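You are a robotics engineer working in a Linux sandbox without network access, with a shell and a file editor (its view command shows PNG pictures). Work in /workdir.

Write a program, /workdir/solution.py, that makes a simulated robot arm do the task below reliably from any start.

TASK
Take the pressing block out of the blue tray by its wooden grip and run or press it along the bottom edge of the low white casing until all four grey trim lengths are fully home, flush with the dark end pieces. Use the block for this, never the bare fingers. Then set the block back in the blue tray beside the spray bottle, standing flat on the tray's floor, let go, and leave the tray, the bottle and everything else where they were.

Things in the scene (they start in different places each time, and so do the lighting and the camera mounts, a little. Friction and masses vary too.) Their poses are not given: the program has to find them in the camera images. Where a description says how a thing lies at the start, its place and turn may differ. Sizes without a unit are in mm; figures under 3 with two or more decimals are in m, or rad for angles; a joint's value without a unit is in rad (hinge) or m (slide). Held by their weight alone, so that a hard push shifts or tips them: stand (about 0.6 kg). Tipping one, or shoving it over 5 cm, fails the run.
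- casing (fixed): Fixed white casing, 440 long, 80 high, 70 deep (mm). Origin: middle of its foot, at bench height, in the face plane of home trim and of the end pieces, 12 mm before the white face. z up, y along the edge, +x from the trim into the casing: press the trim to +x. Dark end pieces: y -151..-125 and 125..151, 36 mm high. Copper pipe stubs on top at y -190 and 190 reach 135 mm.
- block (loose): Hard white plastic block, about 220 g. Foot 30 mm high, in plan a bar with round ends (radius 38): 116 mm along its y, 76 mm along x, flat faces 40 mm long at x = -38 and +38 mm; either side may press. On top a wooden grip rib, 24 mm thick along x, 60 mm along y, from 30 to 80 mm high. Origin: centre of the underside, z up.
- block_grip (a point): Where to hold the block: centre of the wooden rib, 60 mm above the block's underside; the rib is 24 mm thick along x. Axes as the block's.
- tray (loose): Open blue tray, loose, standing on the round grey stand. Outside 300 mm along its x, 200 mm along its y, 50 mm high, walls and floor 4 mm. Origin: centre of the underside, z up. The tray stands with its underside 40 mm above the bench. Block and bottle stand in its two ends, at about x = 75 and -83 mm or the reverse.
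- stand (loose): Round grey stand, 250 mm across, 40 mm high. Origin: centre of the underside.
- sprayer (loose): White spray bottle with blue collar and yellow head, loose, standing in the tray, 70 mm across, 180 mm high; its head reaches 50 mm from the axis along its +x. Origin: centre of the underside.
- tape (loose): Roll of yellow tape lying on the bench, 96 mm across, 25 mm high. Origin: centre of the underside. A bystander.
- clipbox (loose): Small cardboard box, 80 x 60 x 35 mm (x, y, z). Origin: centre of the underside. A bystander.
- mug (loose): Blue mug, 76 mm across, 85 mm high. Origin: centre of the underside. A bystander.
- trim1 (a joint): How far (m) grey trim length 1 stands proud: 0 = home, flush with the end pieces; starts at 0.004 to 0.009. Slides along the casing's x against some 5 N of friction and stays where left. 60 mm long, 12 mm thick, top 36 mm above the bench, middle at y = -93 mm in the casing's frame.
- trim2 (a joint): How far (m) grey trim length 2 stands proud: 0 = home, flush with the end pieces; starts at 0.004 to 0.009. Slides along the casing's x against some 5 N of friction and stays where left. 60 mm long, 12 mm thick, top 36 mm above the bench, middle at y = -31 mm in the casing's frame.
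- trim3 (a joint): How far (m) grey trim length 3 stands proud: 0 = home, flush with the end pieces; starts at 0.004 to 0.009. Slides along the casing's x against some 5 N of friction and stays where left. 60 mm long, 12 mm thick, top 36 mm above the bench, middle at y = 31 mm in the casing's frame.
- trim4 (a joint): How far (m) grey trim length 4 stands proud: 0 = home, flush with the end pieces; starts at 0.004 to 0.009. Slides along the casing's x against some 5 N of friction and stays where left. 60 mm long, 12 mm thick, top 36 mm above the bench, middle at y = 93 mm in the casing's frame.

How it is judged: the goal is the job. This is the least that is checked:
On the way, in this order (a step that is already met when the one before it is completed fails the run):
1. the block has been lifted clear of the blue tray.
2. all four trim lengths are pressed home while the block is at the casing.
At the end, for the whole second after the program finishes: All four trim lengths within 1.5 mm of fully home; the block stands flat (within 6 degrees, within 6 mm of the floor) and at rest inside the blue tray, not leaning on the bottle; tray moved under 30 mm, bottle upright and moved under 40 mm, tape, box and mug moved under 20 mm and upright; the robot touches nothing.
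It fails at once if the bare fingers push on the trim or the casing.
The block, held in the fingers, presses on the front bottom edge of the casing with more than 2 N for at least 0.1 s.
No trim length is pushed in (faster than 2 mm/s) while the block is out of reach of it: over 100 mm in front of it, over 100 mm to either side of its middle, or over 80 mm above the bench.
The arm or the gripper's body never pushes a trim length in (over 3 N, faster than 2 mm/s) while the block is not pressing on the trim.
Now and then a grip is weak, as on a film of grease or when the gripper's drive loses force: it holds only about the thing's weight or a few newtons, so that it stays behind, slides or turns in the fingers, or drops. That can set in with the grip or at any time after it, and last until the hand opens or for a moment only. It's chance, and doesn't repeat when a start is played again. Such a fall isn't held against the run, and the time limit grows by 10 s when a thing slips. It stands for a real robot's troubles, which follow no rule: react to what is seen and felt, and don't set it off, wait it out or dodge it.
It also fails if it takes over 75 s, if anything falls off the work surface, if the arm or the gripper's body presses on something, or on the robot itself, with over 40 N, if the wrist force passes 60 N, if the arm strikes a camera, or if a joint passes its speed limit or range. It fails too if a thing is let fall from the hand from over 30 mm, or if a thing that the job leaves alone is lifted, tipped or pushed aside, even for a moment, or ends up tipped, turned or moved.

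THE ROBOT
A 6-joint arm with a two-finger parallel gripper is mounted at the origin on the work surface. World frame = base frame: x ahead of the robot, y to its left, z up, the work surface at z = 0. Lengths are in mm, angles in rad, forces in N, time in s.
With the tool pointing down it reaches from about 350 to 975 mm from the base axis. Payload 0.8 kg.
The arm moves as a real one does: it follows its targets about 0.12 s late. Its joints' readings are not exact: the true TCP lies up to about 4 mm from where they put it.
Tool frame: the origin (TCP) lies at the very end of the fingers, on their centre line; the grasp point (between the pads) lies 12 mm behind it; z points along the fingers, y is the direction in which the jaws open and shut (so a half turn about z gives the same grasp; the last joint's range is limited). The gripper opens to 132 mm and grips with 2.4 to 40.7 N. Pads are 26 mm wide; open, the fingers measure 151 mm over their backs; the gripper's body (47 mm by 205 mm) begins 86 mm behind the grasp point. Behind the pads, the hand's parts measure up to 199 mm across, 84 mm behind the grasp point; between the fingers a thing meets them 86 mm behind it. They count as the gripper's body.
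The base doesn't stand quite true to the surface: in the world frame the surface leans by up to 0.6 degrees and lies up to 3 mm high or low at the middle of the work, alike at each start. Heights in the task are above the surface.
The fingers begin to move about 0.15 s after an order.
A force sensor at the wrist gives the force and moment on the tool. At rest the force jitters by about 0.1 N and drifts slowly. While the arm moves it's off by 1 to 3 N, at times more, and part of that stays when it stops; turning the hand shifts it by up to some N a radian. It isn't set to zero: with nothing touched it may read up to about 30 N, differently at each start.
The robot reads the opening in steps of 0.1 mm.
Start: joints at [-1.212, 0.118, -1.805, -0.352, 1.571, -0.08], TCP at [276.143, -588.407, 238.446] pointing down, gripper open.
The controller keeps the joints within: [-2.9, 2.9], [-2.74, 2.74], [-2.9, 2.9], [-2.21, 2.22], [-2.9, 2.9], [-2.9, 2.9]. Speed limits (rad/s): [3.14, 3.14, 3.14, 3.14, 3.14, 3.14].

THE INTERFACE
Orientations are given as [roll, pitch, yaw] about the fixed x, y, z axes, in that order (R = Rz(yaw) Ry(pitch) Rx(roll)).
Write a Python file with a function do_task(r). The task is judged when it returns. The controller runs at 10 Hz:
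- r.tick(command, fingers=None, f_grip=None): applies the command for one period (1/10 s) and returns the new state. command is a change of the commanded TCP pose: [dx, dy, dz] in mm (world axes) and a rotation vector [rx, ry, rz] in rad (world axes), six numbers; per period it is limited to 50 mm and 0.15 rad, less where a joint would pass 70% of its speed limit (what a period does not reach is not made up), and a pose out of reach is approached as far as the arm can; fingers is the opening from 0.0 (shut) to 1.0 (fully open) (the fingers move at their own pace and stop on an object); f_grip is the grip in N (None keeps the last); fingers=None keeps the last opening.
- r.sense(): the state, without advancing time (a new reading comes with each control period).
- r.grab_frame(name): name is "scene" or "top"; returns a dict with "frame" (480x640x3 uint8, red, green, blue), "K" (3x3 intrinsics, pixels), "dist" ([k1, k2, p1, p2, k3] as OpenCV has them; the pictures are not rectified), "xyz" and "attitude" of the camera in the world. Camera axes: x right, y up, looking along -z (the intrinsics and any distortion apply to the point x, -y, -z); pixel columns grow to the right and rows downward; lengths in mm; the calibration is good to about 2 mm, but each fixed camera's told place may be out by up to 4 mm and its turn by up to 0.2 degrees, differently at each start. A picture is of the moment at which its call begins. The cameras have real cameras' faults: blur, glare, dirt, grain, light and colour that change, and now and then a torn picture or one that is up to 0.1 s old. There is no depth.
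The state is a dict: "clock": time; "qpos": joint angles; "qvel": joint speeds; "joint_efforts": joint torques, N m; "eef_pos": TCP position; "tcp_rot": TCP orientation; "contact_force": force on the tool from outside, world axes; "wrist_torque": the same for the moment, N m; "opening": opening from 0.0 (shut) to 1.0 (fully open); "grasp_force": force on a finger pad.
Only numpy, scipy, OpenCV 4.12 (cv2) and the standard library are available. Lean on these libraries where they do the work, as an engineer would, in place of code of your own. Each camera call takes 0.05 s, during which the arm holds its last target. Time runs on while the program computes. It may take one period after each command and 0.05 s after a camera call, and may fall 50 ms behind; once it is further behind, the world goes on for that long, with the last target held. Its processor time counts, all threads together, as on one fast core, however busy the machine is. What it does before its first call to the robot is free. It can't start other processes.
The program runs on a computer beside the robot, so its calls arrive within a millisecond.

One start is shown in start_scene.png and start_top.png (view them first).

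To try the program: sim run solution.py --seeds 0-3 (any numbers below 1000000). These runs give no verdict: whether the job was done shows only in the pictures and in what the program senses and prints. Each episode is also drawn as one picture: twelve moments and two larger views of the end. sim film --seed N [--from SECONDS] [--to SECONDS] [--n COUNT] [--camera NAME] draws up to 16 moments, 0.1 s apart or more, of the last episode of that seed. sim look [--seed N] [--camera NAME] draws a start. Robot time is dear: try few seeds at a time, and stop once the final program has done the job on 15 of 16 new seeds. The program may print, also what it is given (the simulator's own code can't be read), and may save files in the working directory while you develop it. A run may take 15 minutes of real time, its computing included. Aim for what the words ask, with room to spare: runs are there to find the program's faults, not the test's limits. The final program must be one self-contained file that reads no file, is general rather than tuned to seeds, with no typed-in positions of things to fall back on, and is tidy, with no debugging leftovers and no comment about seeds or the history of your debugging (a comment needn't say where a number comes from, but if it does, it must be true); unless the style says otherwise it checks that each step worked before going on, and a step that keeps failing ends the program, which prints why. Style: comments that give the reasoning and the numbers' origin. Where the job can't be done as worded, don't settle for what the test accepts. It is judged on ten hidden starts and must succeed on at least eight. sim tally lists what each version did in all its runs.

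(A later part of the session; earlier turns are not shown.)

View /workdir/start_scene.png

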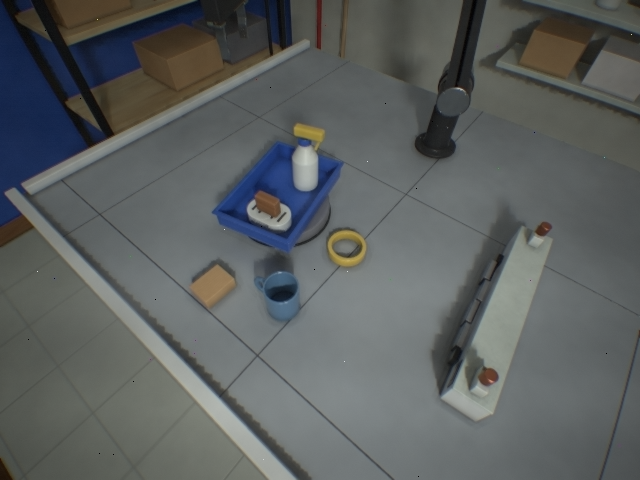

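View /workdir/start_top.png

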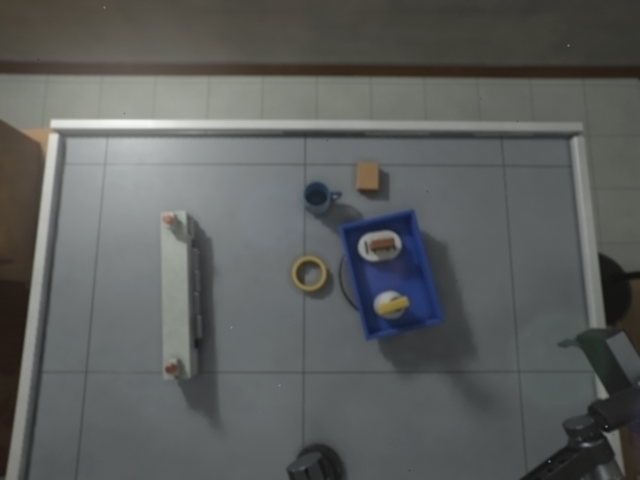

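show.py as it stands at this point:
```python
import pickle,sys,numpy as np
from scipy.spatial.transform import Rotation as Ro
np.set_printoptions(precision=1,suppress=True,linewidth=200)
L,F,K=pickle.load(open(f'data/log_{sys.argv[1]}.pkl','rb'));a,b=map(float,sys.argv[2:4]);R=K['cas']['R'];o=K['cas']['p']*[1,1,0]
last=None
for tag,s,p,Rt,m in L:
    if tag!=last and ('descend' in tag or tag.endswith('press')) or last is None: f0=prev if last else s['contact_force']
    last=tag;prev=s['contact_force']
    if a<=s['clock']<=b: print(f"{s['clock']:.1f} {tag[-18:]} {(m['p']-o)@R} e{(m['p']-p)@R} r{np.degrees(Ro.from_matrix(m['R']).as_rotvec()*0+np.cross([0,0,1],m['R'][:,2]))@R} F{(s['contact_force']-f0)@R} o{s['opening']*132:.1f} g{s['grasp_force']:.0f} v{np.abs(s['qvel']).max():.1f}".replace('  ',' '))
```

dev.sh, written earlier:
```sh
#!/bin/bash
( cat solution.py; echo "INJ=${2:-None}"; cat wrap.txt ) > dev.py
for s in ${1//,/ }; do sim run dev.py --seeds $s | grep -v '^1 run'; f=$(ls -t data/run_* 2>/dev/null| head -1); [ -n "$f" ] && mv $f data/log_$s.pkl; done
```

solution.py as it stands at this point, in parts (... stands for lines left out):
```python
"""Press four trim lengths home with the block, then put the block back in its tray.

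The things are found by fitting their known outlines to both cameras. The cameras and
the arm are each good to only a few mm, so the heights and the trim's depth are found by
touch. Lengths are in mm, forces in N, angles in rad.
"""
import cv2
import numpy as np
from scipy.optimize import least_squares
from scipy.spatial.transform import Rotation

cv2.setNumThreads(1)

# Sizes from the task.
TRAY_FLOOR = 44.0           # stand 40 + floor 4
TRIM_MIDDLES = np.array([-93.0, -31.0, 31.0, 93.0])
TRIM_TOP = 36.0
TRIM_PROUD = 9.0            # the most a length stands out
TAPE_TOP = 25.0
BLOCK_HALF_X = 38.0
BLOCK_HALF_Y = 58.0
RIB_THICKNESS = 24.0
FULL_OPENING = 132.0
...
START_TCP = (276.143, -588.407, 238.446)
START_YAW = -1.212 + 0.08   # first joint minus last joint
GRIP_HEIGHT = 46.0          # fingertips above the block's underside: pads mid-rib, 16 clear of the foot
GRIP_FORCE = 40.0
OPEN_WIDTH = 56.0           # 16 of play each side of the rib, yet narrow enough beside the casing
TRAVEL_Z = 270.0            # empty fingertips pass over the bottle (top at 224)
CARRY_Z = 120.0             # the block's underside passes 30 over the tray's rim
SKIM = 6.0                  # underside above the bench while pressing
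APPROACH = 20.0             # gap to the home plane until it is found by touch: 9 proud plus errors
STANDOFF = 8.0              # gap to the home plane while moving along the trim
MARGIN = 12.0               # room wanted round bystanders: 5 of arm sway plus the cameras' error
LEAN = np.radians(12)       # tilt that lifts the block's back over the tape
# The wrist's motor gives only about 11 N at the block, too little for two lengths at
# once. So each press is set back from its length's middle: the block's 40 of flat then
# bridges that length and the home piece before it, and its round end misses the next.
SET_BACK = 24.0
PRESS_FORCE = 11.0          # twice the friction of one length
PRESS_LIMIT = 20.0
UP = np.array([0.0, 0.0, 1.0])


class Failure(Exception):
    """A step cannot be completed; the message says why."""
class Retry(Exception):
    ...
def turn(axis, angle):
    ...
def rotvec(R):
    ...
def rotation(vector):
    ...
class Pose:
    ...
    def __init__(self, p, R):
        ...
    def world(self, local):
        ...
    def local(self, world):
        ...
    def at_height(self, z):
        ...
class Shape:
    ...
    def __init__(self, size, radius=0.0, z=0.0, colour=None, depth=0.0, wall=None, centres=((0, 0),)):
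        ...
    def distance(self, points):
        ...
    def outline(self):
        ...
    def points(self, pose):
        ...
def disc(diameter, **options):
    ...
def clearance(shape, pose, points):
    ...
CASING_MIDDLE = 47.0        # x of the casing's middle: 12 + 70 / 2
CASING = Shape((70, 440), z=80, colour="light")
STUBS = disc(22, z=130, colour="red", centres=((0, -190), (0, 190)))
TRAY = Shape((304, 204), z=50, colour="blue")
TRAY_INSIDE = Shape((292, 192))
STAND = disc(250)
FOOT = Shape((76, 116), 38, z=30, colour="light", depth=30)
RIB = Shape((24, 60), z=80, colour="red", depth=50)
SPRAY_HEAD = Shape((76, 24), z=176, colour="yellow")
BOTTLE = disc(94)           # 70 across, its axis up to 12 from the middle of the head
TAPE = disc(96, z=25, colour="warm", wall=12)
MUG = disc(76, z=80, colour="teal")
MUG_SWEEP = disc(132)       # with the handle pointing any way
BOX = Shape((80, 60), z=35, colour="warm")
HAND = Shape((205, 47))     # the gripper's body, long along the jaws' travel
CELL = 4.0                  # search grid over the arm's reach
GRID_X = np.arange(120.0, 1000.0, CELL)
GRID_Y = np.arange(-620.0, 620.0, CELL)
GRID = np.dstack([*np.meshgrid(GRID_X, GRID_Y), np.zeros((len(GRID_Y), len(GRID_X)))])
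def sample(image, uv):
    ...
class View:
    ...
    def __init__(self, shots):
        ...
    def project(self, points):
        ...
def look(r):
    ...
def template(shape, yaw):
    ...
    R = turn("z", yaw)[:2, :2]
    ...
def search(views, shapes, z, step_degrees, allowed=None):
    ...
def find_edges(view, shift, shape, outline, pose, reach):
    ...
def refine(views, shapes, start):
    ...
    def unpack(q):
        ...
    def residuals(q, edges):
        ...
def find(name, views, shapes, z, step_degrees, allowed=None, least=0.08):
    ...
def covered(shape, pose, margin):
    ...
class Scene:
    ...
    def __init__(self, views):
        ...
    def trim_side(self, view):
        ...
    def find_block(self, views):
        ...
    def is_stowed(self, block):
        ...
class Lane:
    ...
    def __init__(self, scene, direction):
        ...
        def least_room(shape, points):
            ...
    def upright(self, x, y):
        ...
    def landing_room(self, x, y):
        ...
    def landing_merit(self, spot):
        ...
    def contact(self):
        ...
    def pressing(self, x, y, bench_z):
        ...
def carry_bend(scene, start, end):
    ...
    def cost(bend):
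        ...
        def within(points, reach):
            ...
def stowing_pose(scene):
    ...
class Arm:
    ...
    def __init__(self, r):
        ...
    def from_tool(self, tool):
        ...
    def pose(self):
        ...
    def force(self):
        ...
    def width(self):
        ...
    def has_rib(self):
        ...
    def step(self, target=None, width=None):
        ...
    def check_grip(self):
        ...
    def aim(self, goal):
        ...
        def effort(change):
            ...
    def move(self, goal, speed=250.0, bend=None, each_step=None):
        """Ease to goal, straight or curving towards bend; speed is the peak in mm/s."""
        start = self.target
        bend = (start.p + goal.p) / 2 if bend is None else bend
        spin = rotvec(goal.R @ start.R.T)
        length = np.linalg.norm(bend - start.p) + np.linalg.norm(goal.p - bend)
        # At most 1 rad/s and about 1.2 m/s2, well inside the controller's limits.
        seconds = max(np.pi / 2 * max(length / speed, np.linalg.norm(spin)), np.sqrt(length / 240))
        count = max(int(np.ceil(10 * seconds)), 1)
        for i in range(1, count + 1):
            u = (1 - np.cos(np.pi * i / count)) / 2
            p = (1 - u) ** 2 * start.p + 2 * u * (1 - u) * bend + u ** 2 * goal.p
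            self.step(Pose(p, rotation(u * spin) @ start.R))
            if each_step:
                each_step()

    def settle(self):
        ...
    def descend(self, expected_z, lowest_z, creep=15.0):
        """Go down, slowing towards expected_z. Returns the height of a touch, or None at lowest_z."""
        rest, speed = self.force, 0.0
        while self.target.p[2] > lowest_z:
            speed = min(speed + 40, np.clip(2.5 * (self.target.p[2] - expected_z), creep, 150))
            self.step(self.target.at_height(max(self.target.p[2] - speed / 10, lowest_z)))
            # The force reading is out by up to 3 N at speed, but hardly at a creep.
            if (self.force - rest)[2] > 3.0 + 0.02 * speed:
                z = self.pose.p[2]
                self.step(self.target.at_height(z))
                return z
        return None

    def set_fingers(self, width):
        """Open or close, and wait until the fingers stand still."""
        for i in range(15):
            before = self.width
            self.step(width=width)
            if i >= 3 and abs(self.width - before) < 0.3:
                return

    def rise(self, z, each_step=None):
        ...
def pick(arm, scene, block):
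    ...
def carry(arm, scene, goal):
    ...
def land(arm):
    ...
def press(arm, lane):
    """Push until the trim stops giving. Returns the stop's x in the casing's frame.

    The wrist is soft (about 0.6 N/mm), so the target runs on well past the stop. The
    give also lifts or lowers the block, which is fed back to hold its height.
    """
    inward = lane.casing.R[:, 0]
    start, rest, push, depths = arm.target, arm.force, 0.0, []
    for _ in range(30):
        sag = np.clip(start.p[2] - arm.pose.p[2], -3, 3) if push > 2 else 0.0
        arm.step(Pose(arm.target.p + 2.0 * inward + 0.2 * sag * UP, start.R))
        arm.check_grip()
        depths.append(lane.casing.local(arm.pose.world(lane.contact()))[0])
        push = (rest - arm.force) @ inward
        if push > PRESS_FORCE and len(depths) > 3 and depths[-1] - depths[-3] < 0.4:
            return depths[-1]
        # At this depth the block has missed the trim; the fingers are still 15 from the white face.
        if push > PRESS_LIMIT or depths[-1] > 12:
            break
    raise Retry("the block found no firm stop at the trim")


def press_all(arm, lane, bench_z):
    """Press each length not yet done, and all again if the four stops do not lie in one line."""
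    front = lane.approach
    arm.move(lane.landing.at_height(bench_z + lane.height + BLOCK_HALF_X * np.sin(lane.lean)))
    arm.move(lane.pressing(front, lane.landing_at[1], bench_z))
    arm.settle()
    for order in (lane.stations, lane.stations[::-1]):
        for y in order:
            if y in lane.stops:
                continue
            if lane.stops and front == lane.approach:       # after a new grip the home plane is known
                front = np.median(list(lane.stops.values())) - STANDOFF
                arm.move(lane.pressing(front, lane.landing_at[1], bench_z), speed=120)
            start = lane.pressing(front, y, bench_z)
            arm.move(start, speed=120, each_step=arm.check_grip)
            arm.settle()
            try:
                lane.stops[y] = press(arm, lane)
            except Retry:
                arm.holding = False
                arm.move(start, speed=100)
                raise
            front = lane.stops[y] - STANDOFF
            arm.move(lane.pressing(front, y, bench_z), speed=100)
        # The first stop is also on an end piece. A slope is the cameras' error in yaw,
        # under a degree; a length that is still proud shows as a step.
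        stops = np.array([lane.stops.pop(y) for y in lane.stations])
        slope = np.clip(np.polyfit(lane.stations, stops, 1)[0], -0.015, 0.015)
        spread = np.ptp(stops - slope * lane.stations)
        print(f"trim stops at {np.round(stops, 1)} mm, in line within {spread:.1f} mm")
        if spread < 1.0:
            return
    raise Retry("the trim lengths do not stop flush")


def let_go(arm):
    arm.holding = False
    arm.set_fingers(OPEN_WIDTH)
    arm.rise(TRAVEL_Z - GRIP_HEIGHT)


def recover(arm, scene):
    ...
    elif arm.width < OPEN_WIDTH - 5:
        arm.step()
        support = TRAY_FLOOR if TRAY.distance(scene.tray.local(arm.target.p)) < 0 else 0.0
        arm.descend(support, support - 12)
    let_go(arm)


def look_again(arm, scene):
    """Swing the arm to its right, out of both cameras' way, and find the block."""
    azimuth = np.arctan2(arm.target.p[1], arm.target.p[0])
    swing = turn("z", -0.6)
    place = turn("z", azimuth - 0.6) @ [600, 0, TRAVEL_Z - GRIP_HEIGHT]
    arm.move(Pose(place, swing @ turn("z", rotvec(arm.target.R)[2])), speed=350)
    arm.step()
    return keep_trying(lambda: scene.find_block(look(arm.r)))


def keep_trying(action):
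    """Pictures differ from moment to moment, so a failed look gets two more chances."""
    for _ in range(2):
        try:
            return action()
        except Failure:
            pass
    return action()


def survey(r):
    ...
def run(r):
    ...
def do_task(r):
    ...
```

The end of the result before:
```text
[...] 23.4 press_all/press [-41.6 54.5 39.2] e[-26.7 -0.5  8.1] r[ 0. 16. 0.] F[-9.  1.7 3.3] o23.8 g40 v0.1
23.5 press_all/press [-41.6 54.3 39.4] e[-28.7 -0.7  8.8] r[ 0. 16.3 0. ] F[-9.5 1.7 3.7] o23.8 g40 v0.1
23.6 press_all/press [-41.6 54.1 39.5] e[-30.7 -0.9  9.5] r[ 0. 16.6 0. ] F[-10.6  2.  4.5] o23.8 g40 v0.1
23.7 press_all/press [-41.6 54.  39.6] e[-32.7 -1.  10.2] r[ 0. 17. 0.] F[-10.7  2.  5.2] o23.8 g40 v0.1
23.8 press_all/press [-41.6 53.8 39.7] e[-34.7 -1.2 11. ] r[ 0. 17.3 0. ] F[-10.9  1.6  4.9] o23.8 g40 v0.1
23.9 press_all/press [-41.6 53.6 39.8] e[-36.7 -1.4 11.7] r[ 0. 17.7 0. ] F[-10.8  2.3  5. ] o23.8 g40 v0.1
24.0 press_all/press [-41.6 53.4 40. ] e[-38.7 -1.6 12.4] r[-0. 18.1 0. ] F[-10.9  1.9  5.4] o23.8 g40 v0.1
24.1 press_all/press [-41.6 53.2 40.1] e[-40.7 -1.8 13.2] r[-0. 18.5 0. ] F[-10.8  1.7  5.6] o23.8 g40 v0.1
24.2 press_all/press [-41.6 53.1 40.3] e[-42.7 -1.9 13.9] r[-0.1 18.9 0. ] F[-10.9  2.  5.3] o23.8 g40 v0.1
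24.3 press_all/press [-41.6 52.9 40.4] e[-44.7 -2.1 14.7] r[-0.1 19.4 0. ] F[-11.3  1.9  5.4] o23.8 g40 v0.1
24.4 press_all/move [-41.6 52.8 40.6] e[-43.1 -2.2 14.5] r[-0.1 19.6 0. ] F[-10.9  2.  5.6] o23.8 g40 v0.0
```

```bash
cd /workdir; python3 - <<'E'
s=open('solution.py').read()
def rep(a,b):
    global s
    assert s.count(a)==1,(s.count(a),a)
    s=s.replace(a,b)
rep("PRESS_FORCE = 11.0 ","PRESS_FORCE = 10.0 ")
rep('''        if push > PRESS_FORCE and len(depths) > 3 and depths[-1] - depths[-3] < 0.4:
''','''        # With the target 27 past the block, the wrist is giving all it has.
        spent = (arm.target.p - arm.pose.p) @ inward > 27
        if push > PRESS_FORCE * (0.75 if spent else 1) and len(depths) > 3 and depths[-1] - depths[-3] < 0.4:
''')
rep("for _ in range(30):\n        sag","for _ in range(32):\n        sag")
rep('''A slope is the cameras' error in yaw,
        # under a degree; a length that is still proud shows as a step.''','''A slope of up to 1.2 degrees is the
        # cameras' and the arm's error; a length that is still proud shows as a step.''')
rep("-0.015, 0.015","-0.021, 0.021")
rep('''        length = np.linalg.norm(bend - start.p) + np.linalg.norm(goal.p - bend)
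''','''        # A tilt about the block swings the wrist, some 280 above it.
        length = np.linalg.norm(bend - start.p) + np.linalg.norm(goal.p - bend) + 280 * np.linalg.norm(spin[:2])
''')
i=s.index("        rest, speed = self.force, 0.0");j=s.index("    def set_fingers")
s=s[:i]+'''        rest, speed, felt_z = self.force, 0.0, np.inf
        while self.target.p[2] > lowest_z:
            z = self.target.p[2]
            wanted = creep if z > felt_z - 10 else np.clip(2.5 * (z - expected_z), creep, 150)
            speed = min(speed + 40, wanted)
            self.step(self.target.at_height(max(z - speed / 10, lowest_z)))
            # The force reading is out by 3 N or more at speed, so only a touch at a creep counts.
            if (self.force - rest)[2] > 3.0 + 0.02 * speed:
                felt_z = self.pose.p[2]
                self.step(self.target.at_height(felt_z))
                if speed <= creep:
                    return felt_z
        return None

'''+s[j:]
i=s.index('''    arm.holding = False
    if not arm.has_rib:''');j=s.index("def look_again")
s=s[:i]+'''    arm.holding = arm.has_rib and arm.width < OPEN_WIDTH - 5
    if arm.holding:
        support = TRAY_FLOOR if TRAY.distance(scene.tray.local(arm.target.p)) < 0 else 0.0
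        with suppress(Retry):               # it may yet slide out on the way down
            arm.settle()
            arm.descend(support, support - 12)
    arm.holding = False
    if not arm.has_rib:
        arm.rise(arm.target.p[2] + 40)      # opening here could shove the fallen block
    let_go(arm)


'''+s[j:]
rep('''        try:
            return action()
        except Failure:
            pass
''','''        with suppress(Failure):
            return action()
''')
rep('import cv2\n','from contextlib import suppress\n\nimport cv2\n')
rep("rest, speed, felt_z = self.force, 0.0, np.inf","rest, speed, felt_z = self.force, 0.0, np.inf")
open('solution.py','w').write(s)
E
./dev.sh 0 "('carry/move','arm.pose.p[1]>40',32,4)"; ./dev.sh 3 "('carry/move','abs(TRAY.distance(Pose(**KEEP[\"tray\"]).local(arm.pose.p))+45)<16',32,4)"
```

```text
seed 0: ran (50.43 s, 1.43 s of it while the program computed)
  peaks (forces smoothed over 0.04 s; joint_speed as a share of its limit): {'wrist_N': 11.06, 'joint_speed': 0.4}
  printed:
    lane [-117.  -55.    7.   69.] lean 0.00 h 6.0 [ -26. -120.] block [83. -3.  2.]
    inject 9.5917 [541.  40. 122.]
    10.3 s: the block slid out of the fingers; gripping again
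    seen [588. 145.   1.] in tray [  16. -415.  -44.] -149.0
    bench -0.0
    trim stops at [-6.1 -5.8 -5.4 -5.1] mm, in line within 0.0 mm
    seen [ 454. -247.   47.] in tray [79. -6.  2.] -1.0
    done: the trim is home and the block is back in the tray
seed 0 drawn, picture: /workdir/pics/film_18_0.png
seed 3: ran (27.29 s, 1.49 s of it while the program computed)
  peaks (forces smoothed over 0.04 s; joint_speed as a share of its limit): {'wrist_N': 3.92, 'joint_speed': 0.32}
  printed:
    lane [-117.  -55.    7.   69.] lean 0.00 h 6.0 [ -26. -120.] block [74.  9.  6.]
    8.0 s: the grip is weak; gripping again
    seen [ 645. -215.   45.] in tray [80.  9.  6.] 14.0
    inject 20.7 [ 640. -174.  121.]
    21.4 s: the block slid out of the fingers; gripping again
    seen [ 480. -252.   44.] in tray [-88. -10.   5.] 177.0
    stopped: the block stands too near the bottle for the hand to reach it
seed 3 drawn, picture: /workdir/pics/film_19_3.png
```

View /workdir/pics/film_19_3.png

```bash
cd /workdir; python3 show.py 3 7 22.5 | cut -c1-125 | awk 'NR<62 || NR>125'
```

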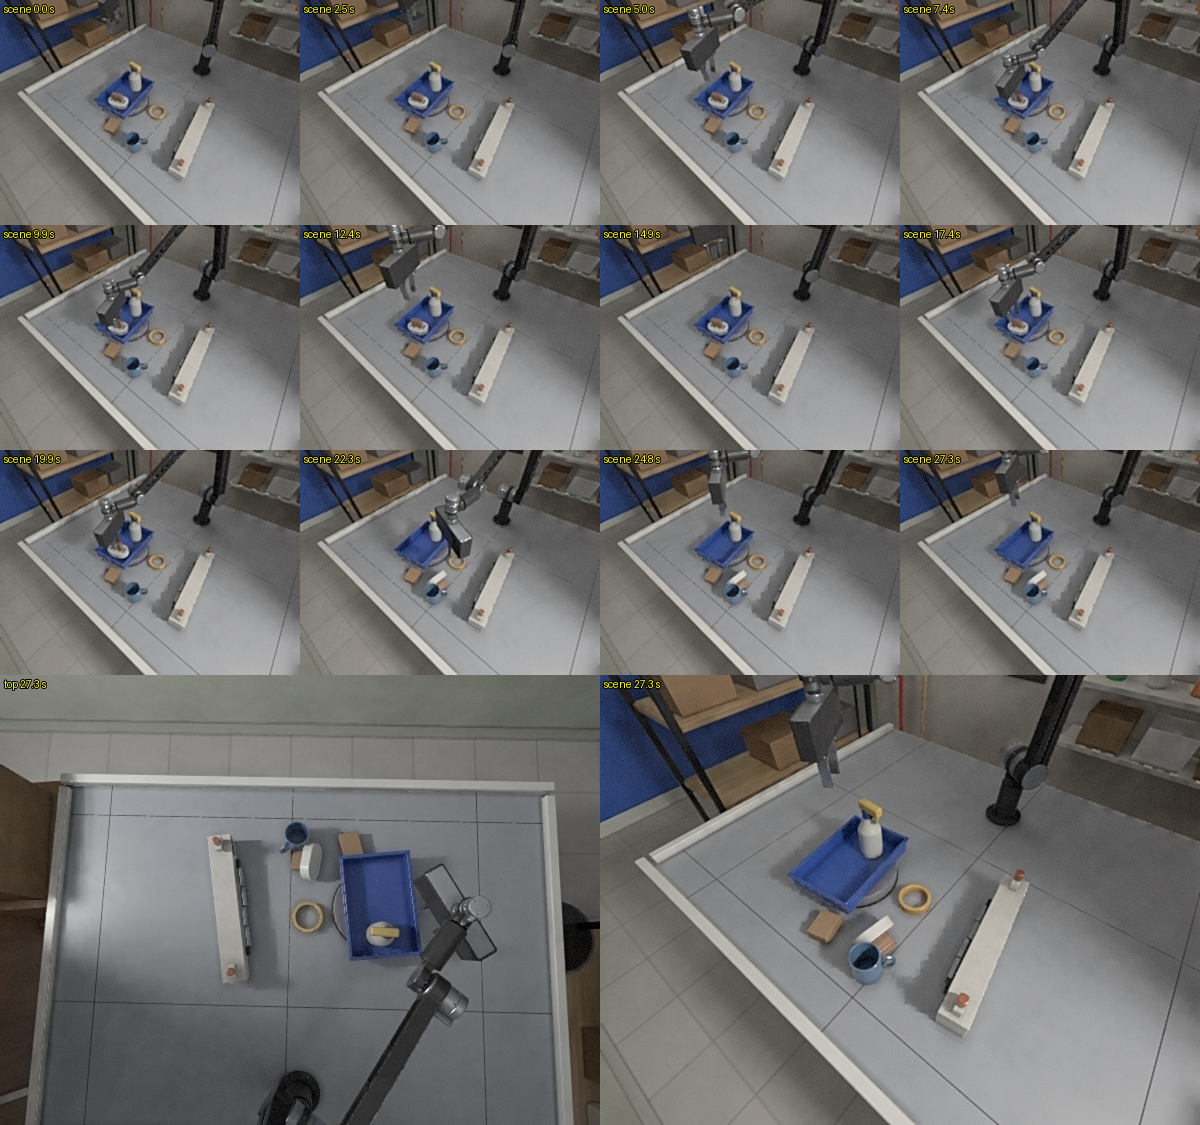

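```text
7.1 pick/settle [-404.5 -19.  44.2] e[-0. -0.2 0.2] r[-0. 0. 0.] F[-0.6 -0.  0.2] o55.9 g0 v0.0
7.2 pick/set_fingers [-404.5 -18.9  44.1] e[-0. -0.1 0.1] r[-0. 0. 0.] F[-0.5 0.3 0. ] o55.9 g0 v0.0
7.3 pick/set_fingers [-404.5 -19.  44.2] e[-0. -0.2 0.2] r[-0. 0. 0.] F[-0.4 0.1 0.1] o51.5 g0 v0.0
7.4 pick/set_fingers [-404.5 -18.9  44.2] e[-0.1 -0.1 0.2] r[-0. 0. 0.] F[-0.5 0.2 0.3] o33.8 g0 v0.0
7.5 pick/set_fingers [-406.7 -17.6  44.1] e[-2.3 1.2 0.1] r[0.2 0.4 0. ] F[-0.5 -0.8 -0.7] o23.8 g40 v0.1
7.6 pick/set_fingers [-406.8 -17.4  44. ] e[-2.4 1.4 0. ] r[0.3 0.4 0. ] F[-0.4 -0.2 -0.7] o23.8 g40 v0.0
7.7 carry/rise [-406.  -17.9  44.1] e[-1.5 0.9 -2.9] r[0.1 0.3 0. ] F[-0.5 0.4 0.3] o23.9 g15 v0.0
7.8 carry/rise [-405.6 -17.8  44.1] e[-1.1 1. -5.9] r[0.2 0.1 0. ] F[-1.4 0.  0.2] o23.9 g14 v0.1
7.9 carry/rise [-403.5 -16.8  44. ] e[ 1.  1.9 -9. ] r[ 0.2 -0.5 0. ] F[-1.4 -0.3 0.7] o23.9 g14 v0.1
8.0 carry/rise/move [-402.8 -13.6  44.6] e[ 1.7  5.1 -12.9] r[ 0.7 -0.6 0. ] F[-0.2 0.4 -1.7] o23.9 g14 v0.1
8.1 recover/settle [-403.2 -13.4  48.8] e[ 1.3 5.4 -8.7] r[ 0.6 -0.4 0. ] F[-0.7 -0.2 -0.7] o23.9 g14 v0.1
8.2 recover/settle [-404.3 -14.1  52. ] e[ 0.1 4.7 -5.5] r[ 0.6 -0.1 0. ] F[-0.8 0.2 -1.5] o23.9 g14 v0.0
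8.3 recover/settle [-405.1 -15.1  54. ] e[-0.7 3.7 -3.5] r[0.5 0.1 0. ] F[ 0.1 0.6 -1.1] o23.9 g14 v0.0
8.4 recover/settle [-405.3 -16.4  55.6] e[-0.9 2.4 -1.9] r[0.3 0.2 0. ] F[-0.8 0.3 -0.9] o23.9 g14 v0.0
8.5 recover/settle [-404.9 -17.5  56.6] e[-0.5 1.3 -0.9] r[0.2 0.1 0. ] F[-0.6 0.1 -1. ] o23.9 g14 v0.0
8.6 recover/descend [-404.7 -17.9  56.9] e[-0.3 0.9 2.7] r[0.1 0.1 0. ] F[-0. -0.1 -0.2] o23.9 g14 v0.0
8.7 recover/descend [-404.8 -18.8  57.1] e[-0.4 0.  5.5] r[-0.1 0.1 0. ] F[ 0.4 0.1 -0.3] o23.9 g14 v0.1
8.8 recover/descend [-406.  -21.  58.4] e[-1.5 -2.2 8.7] r[-0.4 0.4 0. ] F[0.7 0.1 0.6] o23.9 g14 v0.1
8.9 recover/descend [-407.4 -22.  57.8] e[-2.9 -3.2 9.6] r[-0.5 0.6 0. ] F[0.1 0.8 2.5] o23.9 g14 v0.1
9.0 recover/descend [-407.7 -22.  55.2] e[-3.3 -3.3 8.5] r[-0.5 0.5 0. ] F[-0.2 -0.7 2.4] o23.9 g14 v0.0
9.1 recover/descend [-408.  -22.1  52.8] e[-3.5 -3.3 7.6] r[-0.5 0.4 0. ] F[ 0.7 -0.3 2.4] o23.9 g14 v0.0
9.2 recover/descend [-407.9 -22.1  50.3] e[-3.4 -3.3 6.6] r[-0.5 0.3 0. ] F[-0.2 -0.5 3.1] o23.9 g14 v0.0
9.3 recover/descend [-406.1 -21.7  47.1] e[-1.7 -2.9 4.9] r[-0.4 0.1 0. ] F[-0.2 -0.3 2.3] o23.9 g14 v0.0
9.4 recover/descend [-404.4 -21.3  44.3] e[ 0.1 -2.6 3.6] r[-0.3 -0.  0. ] F[ 0.3 -0.2 2.6] o23.9 g14 v0.0
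9.5 recover/descend [-402.6 -20.9  41.6] e[ 1.8 -2.1 2.4] r[-0.2 -0.1 0. ] F[-0.3 -0.1 2.7] o23.9 g14 v0.0
9.6 recover/descend [-401.7 -20.7  39.5] e[ 2.8 -2.  1.9] r[-0.2 -0.2 0. ] F[-0.1 -0.4 3. ] o23.9 g14 v0.0
9.7 recover/descend [-401.4 -20.7  37.9] e[ 3.1 -1.9 1.7] r[-0.2 -0.2 0. ] F[-0.2 -0.2 2.7] o23.9 g14 v0.0
9.8 recover/descend [-401.2 -20.7  36.3] e[ 3.3 -1.9 1.6] r[-0.2 -0.3 0. ] F[ 0.3 -0.2 2.8] o23.9 g14 v0.0
9.9 recover/descend [-401.1 -20.7  34.7] e[ 3.3 -1.9 1.6] r[-0.2 -0.3 0. ] F[ 0.1 -0.3 2.5] o23.9 g14 v0.0
10.0 recover/descend [-401.2 -20.6  33.3] e[ 3.2 -1.9 1.3] r[-0.1 -0.2 0. ] F[ 0.2 -0.4 2.2] o23.9 g14 v0.0
10.1 let_go/set_fingers [-401.2 -20.6  32.3] e[ 3.3 -1.8 0.3] r[-0.1 -0.2 0. ] F[ 0.8 -1.  2.4] o23.9 g14 v0.0
10.2 let_go/set_fingers [-402.8 -18.7  31.3] e[ 1.6 0. -0.7] r[0.2 0. 0. ] F[0.4 0.3 1.4] o28.3 g0 v0.1
10.3 let_go/set_fingers [-405.4 -15.7  29.9] e[-1.  3. -2.1] r[0.5 0.3 0. ] F[-0.3 -0.3 1. ] o46.2 g0 v0.0
10.4 let_go/set_fingers [-407.1 -16.  30.8] e[-2.6 2.7 -1.2] r[0.4 0.3 0. ] F[ 0.2 -0.2 1.4] o54.8 g0 v0.0
10.5 let_go/set_fingers [-406.4 -15.6  30.1] e[-2.  3.1 -1.9] r[0.4 0.1 0. ] F[0.3 0.3 0.7] o55.8 g0 v0.0
10.6 let_go/set_fingers [-406.2 -16.6  30.7] e[-1.8 2.1 -1.3] r[0.2 0.1 0. ] F[ 0.3 -0.2 1.2] o55.9 g0 v0.0
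10.7 ecover/let_go/rise [-405.7 -16.3  30.2] e[-1.3 2.5 -4.8] r[ 0.2 -0.  0. ] F[0.3 0.1 0.7] o55.9 g0 v0.0
10.8 ecover/let_go/rise [-405.4 -16.2  30.3] e[-0.9 2.6 -7.7] r[ 0.3 -0.1 0. ] F[ 0.3 -0.2 0.7] o55.9 g0 v0.1
10.9 ecover/let_go/rise [-403.9 -13.8  30. ] e[ 0.6  4.9 -11. ] r[ 0.7 -0.3 0. ] F[0.3 0. 0.5] o55.9 g0 v0.1
11.0 r/let_go/rise/move [-404.2 -14.5  34.5] e[ 0.3 4.3 -9.7] r[ 0.5 -0.3 0. ] F[ 0. -0.5 1.1] o55.9 g0 v0.1
11.1 r/let_go/rise/move [-404.3 -14.8  39.9] e[ 0.1  4. -13.3] r[ 0.5 -0.3 0. ] F[ 0.8 0.1 -0.1] o55.9 g0 v0.2
11.2 r/let_go/rise/move [-404.6 -15.5  50.1] e[ -0.2  3.2 -17.7] r[ 0.4 -0.2 0. ] F[ 0.9 -0.3 -0.1] o55.9 g0 v0.2
11.3 r/let_go/rise/move [-405.3 -16.9  66.2] e[ -0.8  1.9 -20.6] r[ 0.2 -0.1 0. ] F[ 0.6 -0. -0.1] o55.9 g0 v0.3
11.4 r/let_go/rise/move [-405.2 -17.5  85.4] e[ -0.8  1.2 -23.5] r[ 0.1 -0.  0. ] F[ 1. -1.2 1.5] o55.9 g0 v0.4
11.5 r/let_go/rise/move [-405.2 -17.6 107. ] e[ -0.7  1.1 -25.5] r[ 0.1 -0.  0. ] F[0.7 0.9 0.5] o55.9 g0 v0.5
11.6 r/let_go/rise/move [-405.3 -18.  130.6] e[ -0.8  0.8 -25.5] r[0. 0. 0.] F[1. 0.1 1.7] o55.9 g0 v0.5
11.7 r/let_go/rise/move [-405.4 -18.2 154.4] e[ -0.9  0.6 -23.8] r[-0. 0. 0.] F[-0.3 -0.1 1.5] o55.9 g0 v0.5
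11.8 r/let_go/rise/move [-405.4 -18.3 176.7] e[ -1.  0.5 -20.5] r[-0.1 0.1 0. ] F[-0.3 0.6 0.7] o55.9 g0 v0.4
11.9 r/let_go/rise/move [-405.5 -18.4 195.9] e[ -1.  0.3 -15.8] r[-0.1 0.1 0. ] F[ 0.8 -1.2 1.4] o55.9 g0 v0.4
12.0 r/let_go/rise/move [-405.5 -18.5 210.9] e[ -1.1  0.3 -10. ] r[-0.1 0.1 0. ] F[ 0.7 -0.2 0.6] o55.9 g0 v0.3
12.1 r/let_go/rise/move [-405.3 -18.6 220.2] e[-0.9 0.2 -3.8] r[-0.1 0.1 0. ] F[-0.3 -0.2 1.1] o55.9 g0 v0.1
12.2 in/look_again/move [-404.8 -18.2 223.4] e[ 1.3 -1.8 -0.6] r[-0.1 0.  0. ] F[ 0.2 -0.3 1.6] o55.9 g0 v0.0
12.3 in/look_again/move [-404.1 -16.8 223.6] e[ 6.9 -7.6 -0.4] r[ 0. -0.1 0. ] F[ 0.4 -0.  0.9] o55.9 g0 v0.0
12.4 in/look_again/move [-405.8 -16.2 229.3] e[ 13.2 -18.6  5.3] r[-0.9 -0.4 0. ] F[ 2.5 -1.2 1.8] o55.9 g0 v0.4
12.5 in/look_again/move [-417.5  -1.6 229.2] e[ 12.3 -19.9  5.2] r[-0.4 0.1 0. ] F[-0.6 0.1 1.6] o55.9 g0 v0.2
12.6 in/look_again/move [-426.9  15.2 225.7] e[ 16.2 -22.5  1.7] r[-0.3 -0.3 0. ] F[ 0.7 -0.8 0.2] o55.9 g0 v0.3
12.7 in/look_again/move [-441.9  35.5 225.7] e[ 16.7 -24.8  1.7] r[-0.2 -0.1 0. ] F[ 1.4 -1.1 1.6] o55.9 g0 v0.4
12.8 in/look_again/move [-457.4  57.7 225.9] e[ 18.4 -27.6  1.9] r[-0.3 -0.2 0. ] F[-0.1 -1.1 0.7] o55.9 g0 v0.4
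12.9 in/look_again/move [-474.7  82.6 226. ] e[ 19.3 -29.3  2. ] r[-0.3 -0.1 0. ] F[-0. -0.6 1.4] o55.9 g0 v0.5
13.0 in/look_again/move [-493.  109.  226.2] e[ 19.8 -30.4  2.2] r[-0.3 -0.1 0. ] F[ 1.3 -1.6 1.1] o55.9 g0 v0.5
13.1 in/look_again/move [-511.9 136.4 226.3] e[ 19.7 -30.5  2.3] r[-0.3 -0.1 0. ] F[-1.7 -0.5 2.4] o55.9 g0 v0.5
20.0 carry/rise/move [-403.9 -22.8  82.1] e[ 0.3  2.4 -21.2] r[ 0.2 -0.3 0. ] F[ 0.4 0. -1. ] o23.8 g40 v0.3
20.1 carry/rise/move [-404.4 -23.6  99.5] e[ -0.2  1.6 -16. ] r[ 0.1 -0.2 0. ] F[-1.  0. -2.7] o23.8 g40 v0.3
20.2 carry/rise/move [-404.6 -23.8 111.8] e[-0.4 1.4 -8.2] r[ 0. -0.1 0. ] F[-0.3 0.1 -2.3] o23.8 g40 v0.2
20.3 carry/move [-404.8 -24.4 118.4] e[-3.3 0.7 -1.6] r[-0.1 -0.  0. ] F[ 0.1 0.1 -2. ] o23.8 g40 v0.1
20.4 carry/move [-402.9 -23.3 119.1] e[-9.1 1.5 -0.9] r[ 0.1 -0.1 0. ] F[-0.3 0.8 -3. ] o23.8 g40 v0.1
20.5 carry/move [-401.8 -24.5 123.8] e[-20.7 -0.  3.8] r[-0.2 0.3 0. ] F[-1.5 0.4 -0.5] o23.8 g40 v0.2
20.6 carry/move [-387.4 -26.  125.2] e[-23.3 -1.7  5.2] r[-0.4 0.2 0. ] F[-0.5 -0.2 -0.6] o23.8 g40 v0.3
20.7 carry/move [-362.8 -26.4 121.4] e[-19.4 -2.  1.4] r[-0.4 -0.7 0. ] F[-1.2 2.3 -3.2] o23.8 g40 v0.3
20.8 carry/move [-344.3 -25.  120.8] e[-24.3  0.  0.8] r[0. 0. 0.] F[-1.4 -0.2 -2.9] o23.8 g40 v0.3
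20.9 carry/move [-322.8 -26.2 122.2] e[-28.4  0.3  2.2] r[-0.1 0.3 0. ] F[0.2 0.8 1.6] o27.9 g0 v0.4
21.0 carry/move [-295.2 -30.8 125.1] e[-27.5 -1.9  5.1] r[-0.6 -0.1 0. ] F[1.3 0.3 0.6] o31.5 g0 v0.4
21.1 carry/move [-267.9 -32.5 124.3] e[-27.  0.  4.3] r[-0.5 -0.2 0. ] F[0.6 1.4 0.7] o32.0 g0 v0.5
21.2 carry/move [-242.5 -35.7 124.4] e[-28.  1.7  4.4] r[-0.4 0.1 0. ] F[ 0.7 -1.3 0.1] o32.0 g0 v0.5
21.3 carry/move [-216.4 -40.5 124.6] e[-27.1  3.1  4.6] r[-0.4 0.2 0. ] F[ 0.5 1. -1.2] o27.5 g0 v0.5
21.4 carry/move [-190.3 -45.4 124.7] e[-24.2  5.5  4.7] r[-0.5 0.1 0. ] F[2.7 2. 2.3] o9.8 g0 v0.6
21.5 recover/rise [-165.  -48.8 124.1] e[1. 2.1 1.1] r[-0.4 -0.  0. ] F[2.2 0.2 1.2] o1.1 g0 v0.4
21.6 recover/rise [-156.7 -49.8 125.1] e[ 9.4 1.1 -0.9] r[-0.3 -0.1 0. ] F[1.4 2.2 1.5] o0.5 g0 v0.8
21.7 recover/rise [-167.3 -49.9 127.6] e[-1.2 1. -1.4] r[-0.3 -0.2 0. ] F[0.6 0.6 1.4] o0.5 g0 v0.4
21.8 recover/rise/move [-162.2 -51.2 129.2] e[ 3.8 -0.3 -4.3] r[-0.2 -0.9 0. ] F[ 2.1 0.2 -0.1] o0.5 g0 v0.1
21.9 recover/rise/move [-160.6 -50.2 130.9] e[ 5.4  0.7 -13.6] r[ 0.3 -0.5 0. ] F[ 1.9 -0.1 -1.2] o0.5 g0 v0.6
22.0 recover/rise/move [-161.5 -49.5 139.2] e[ 4.5  1.4 -16.3] r[0.5 0.2 0. ] F[ 1.5 0.9 -1.9] o0.5 g0 v0.5
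22.1 recover/rise/move [-164.5 -52.  152.9] e[ 1.5 -1.1 -7.1] r[0.1 0.5 0. ] F[-0.  1.  0.3] o0.5 g0 v0.2
22.2 let_go/set_fingers [-164.7 -52.7 159.7] e[ 1.3 -1.8 -0.3] r[-0.2 -0.2 0. ] F[0.8 1. 0.3] o0.5 g0 v0.1
22.3 let_go/set_fingers [-167.3 -50.7 159.3] e[-1.3 0.2 -0.7] r[ 0.1 -0.  0. ] F[0.8 1.9 0.1] o4.9 g0 v0.1
22.4 let_go/set_fingers [-169.9 -50.5 159.7] e[-3.9 0.4 -0.3] r[0.1 0.3 0. ] F[0.7 1.5 0. ] o22.7 g0 v0.1
22.5 let_go/set_fingers [-169.8 -50.3 159.7] e[-3.8 0.6 -0.3] r[0.1 0.2 0. ] F[0.5 1.2 0. ] o43.0 g0 v0.0
```

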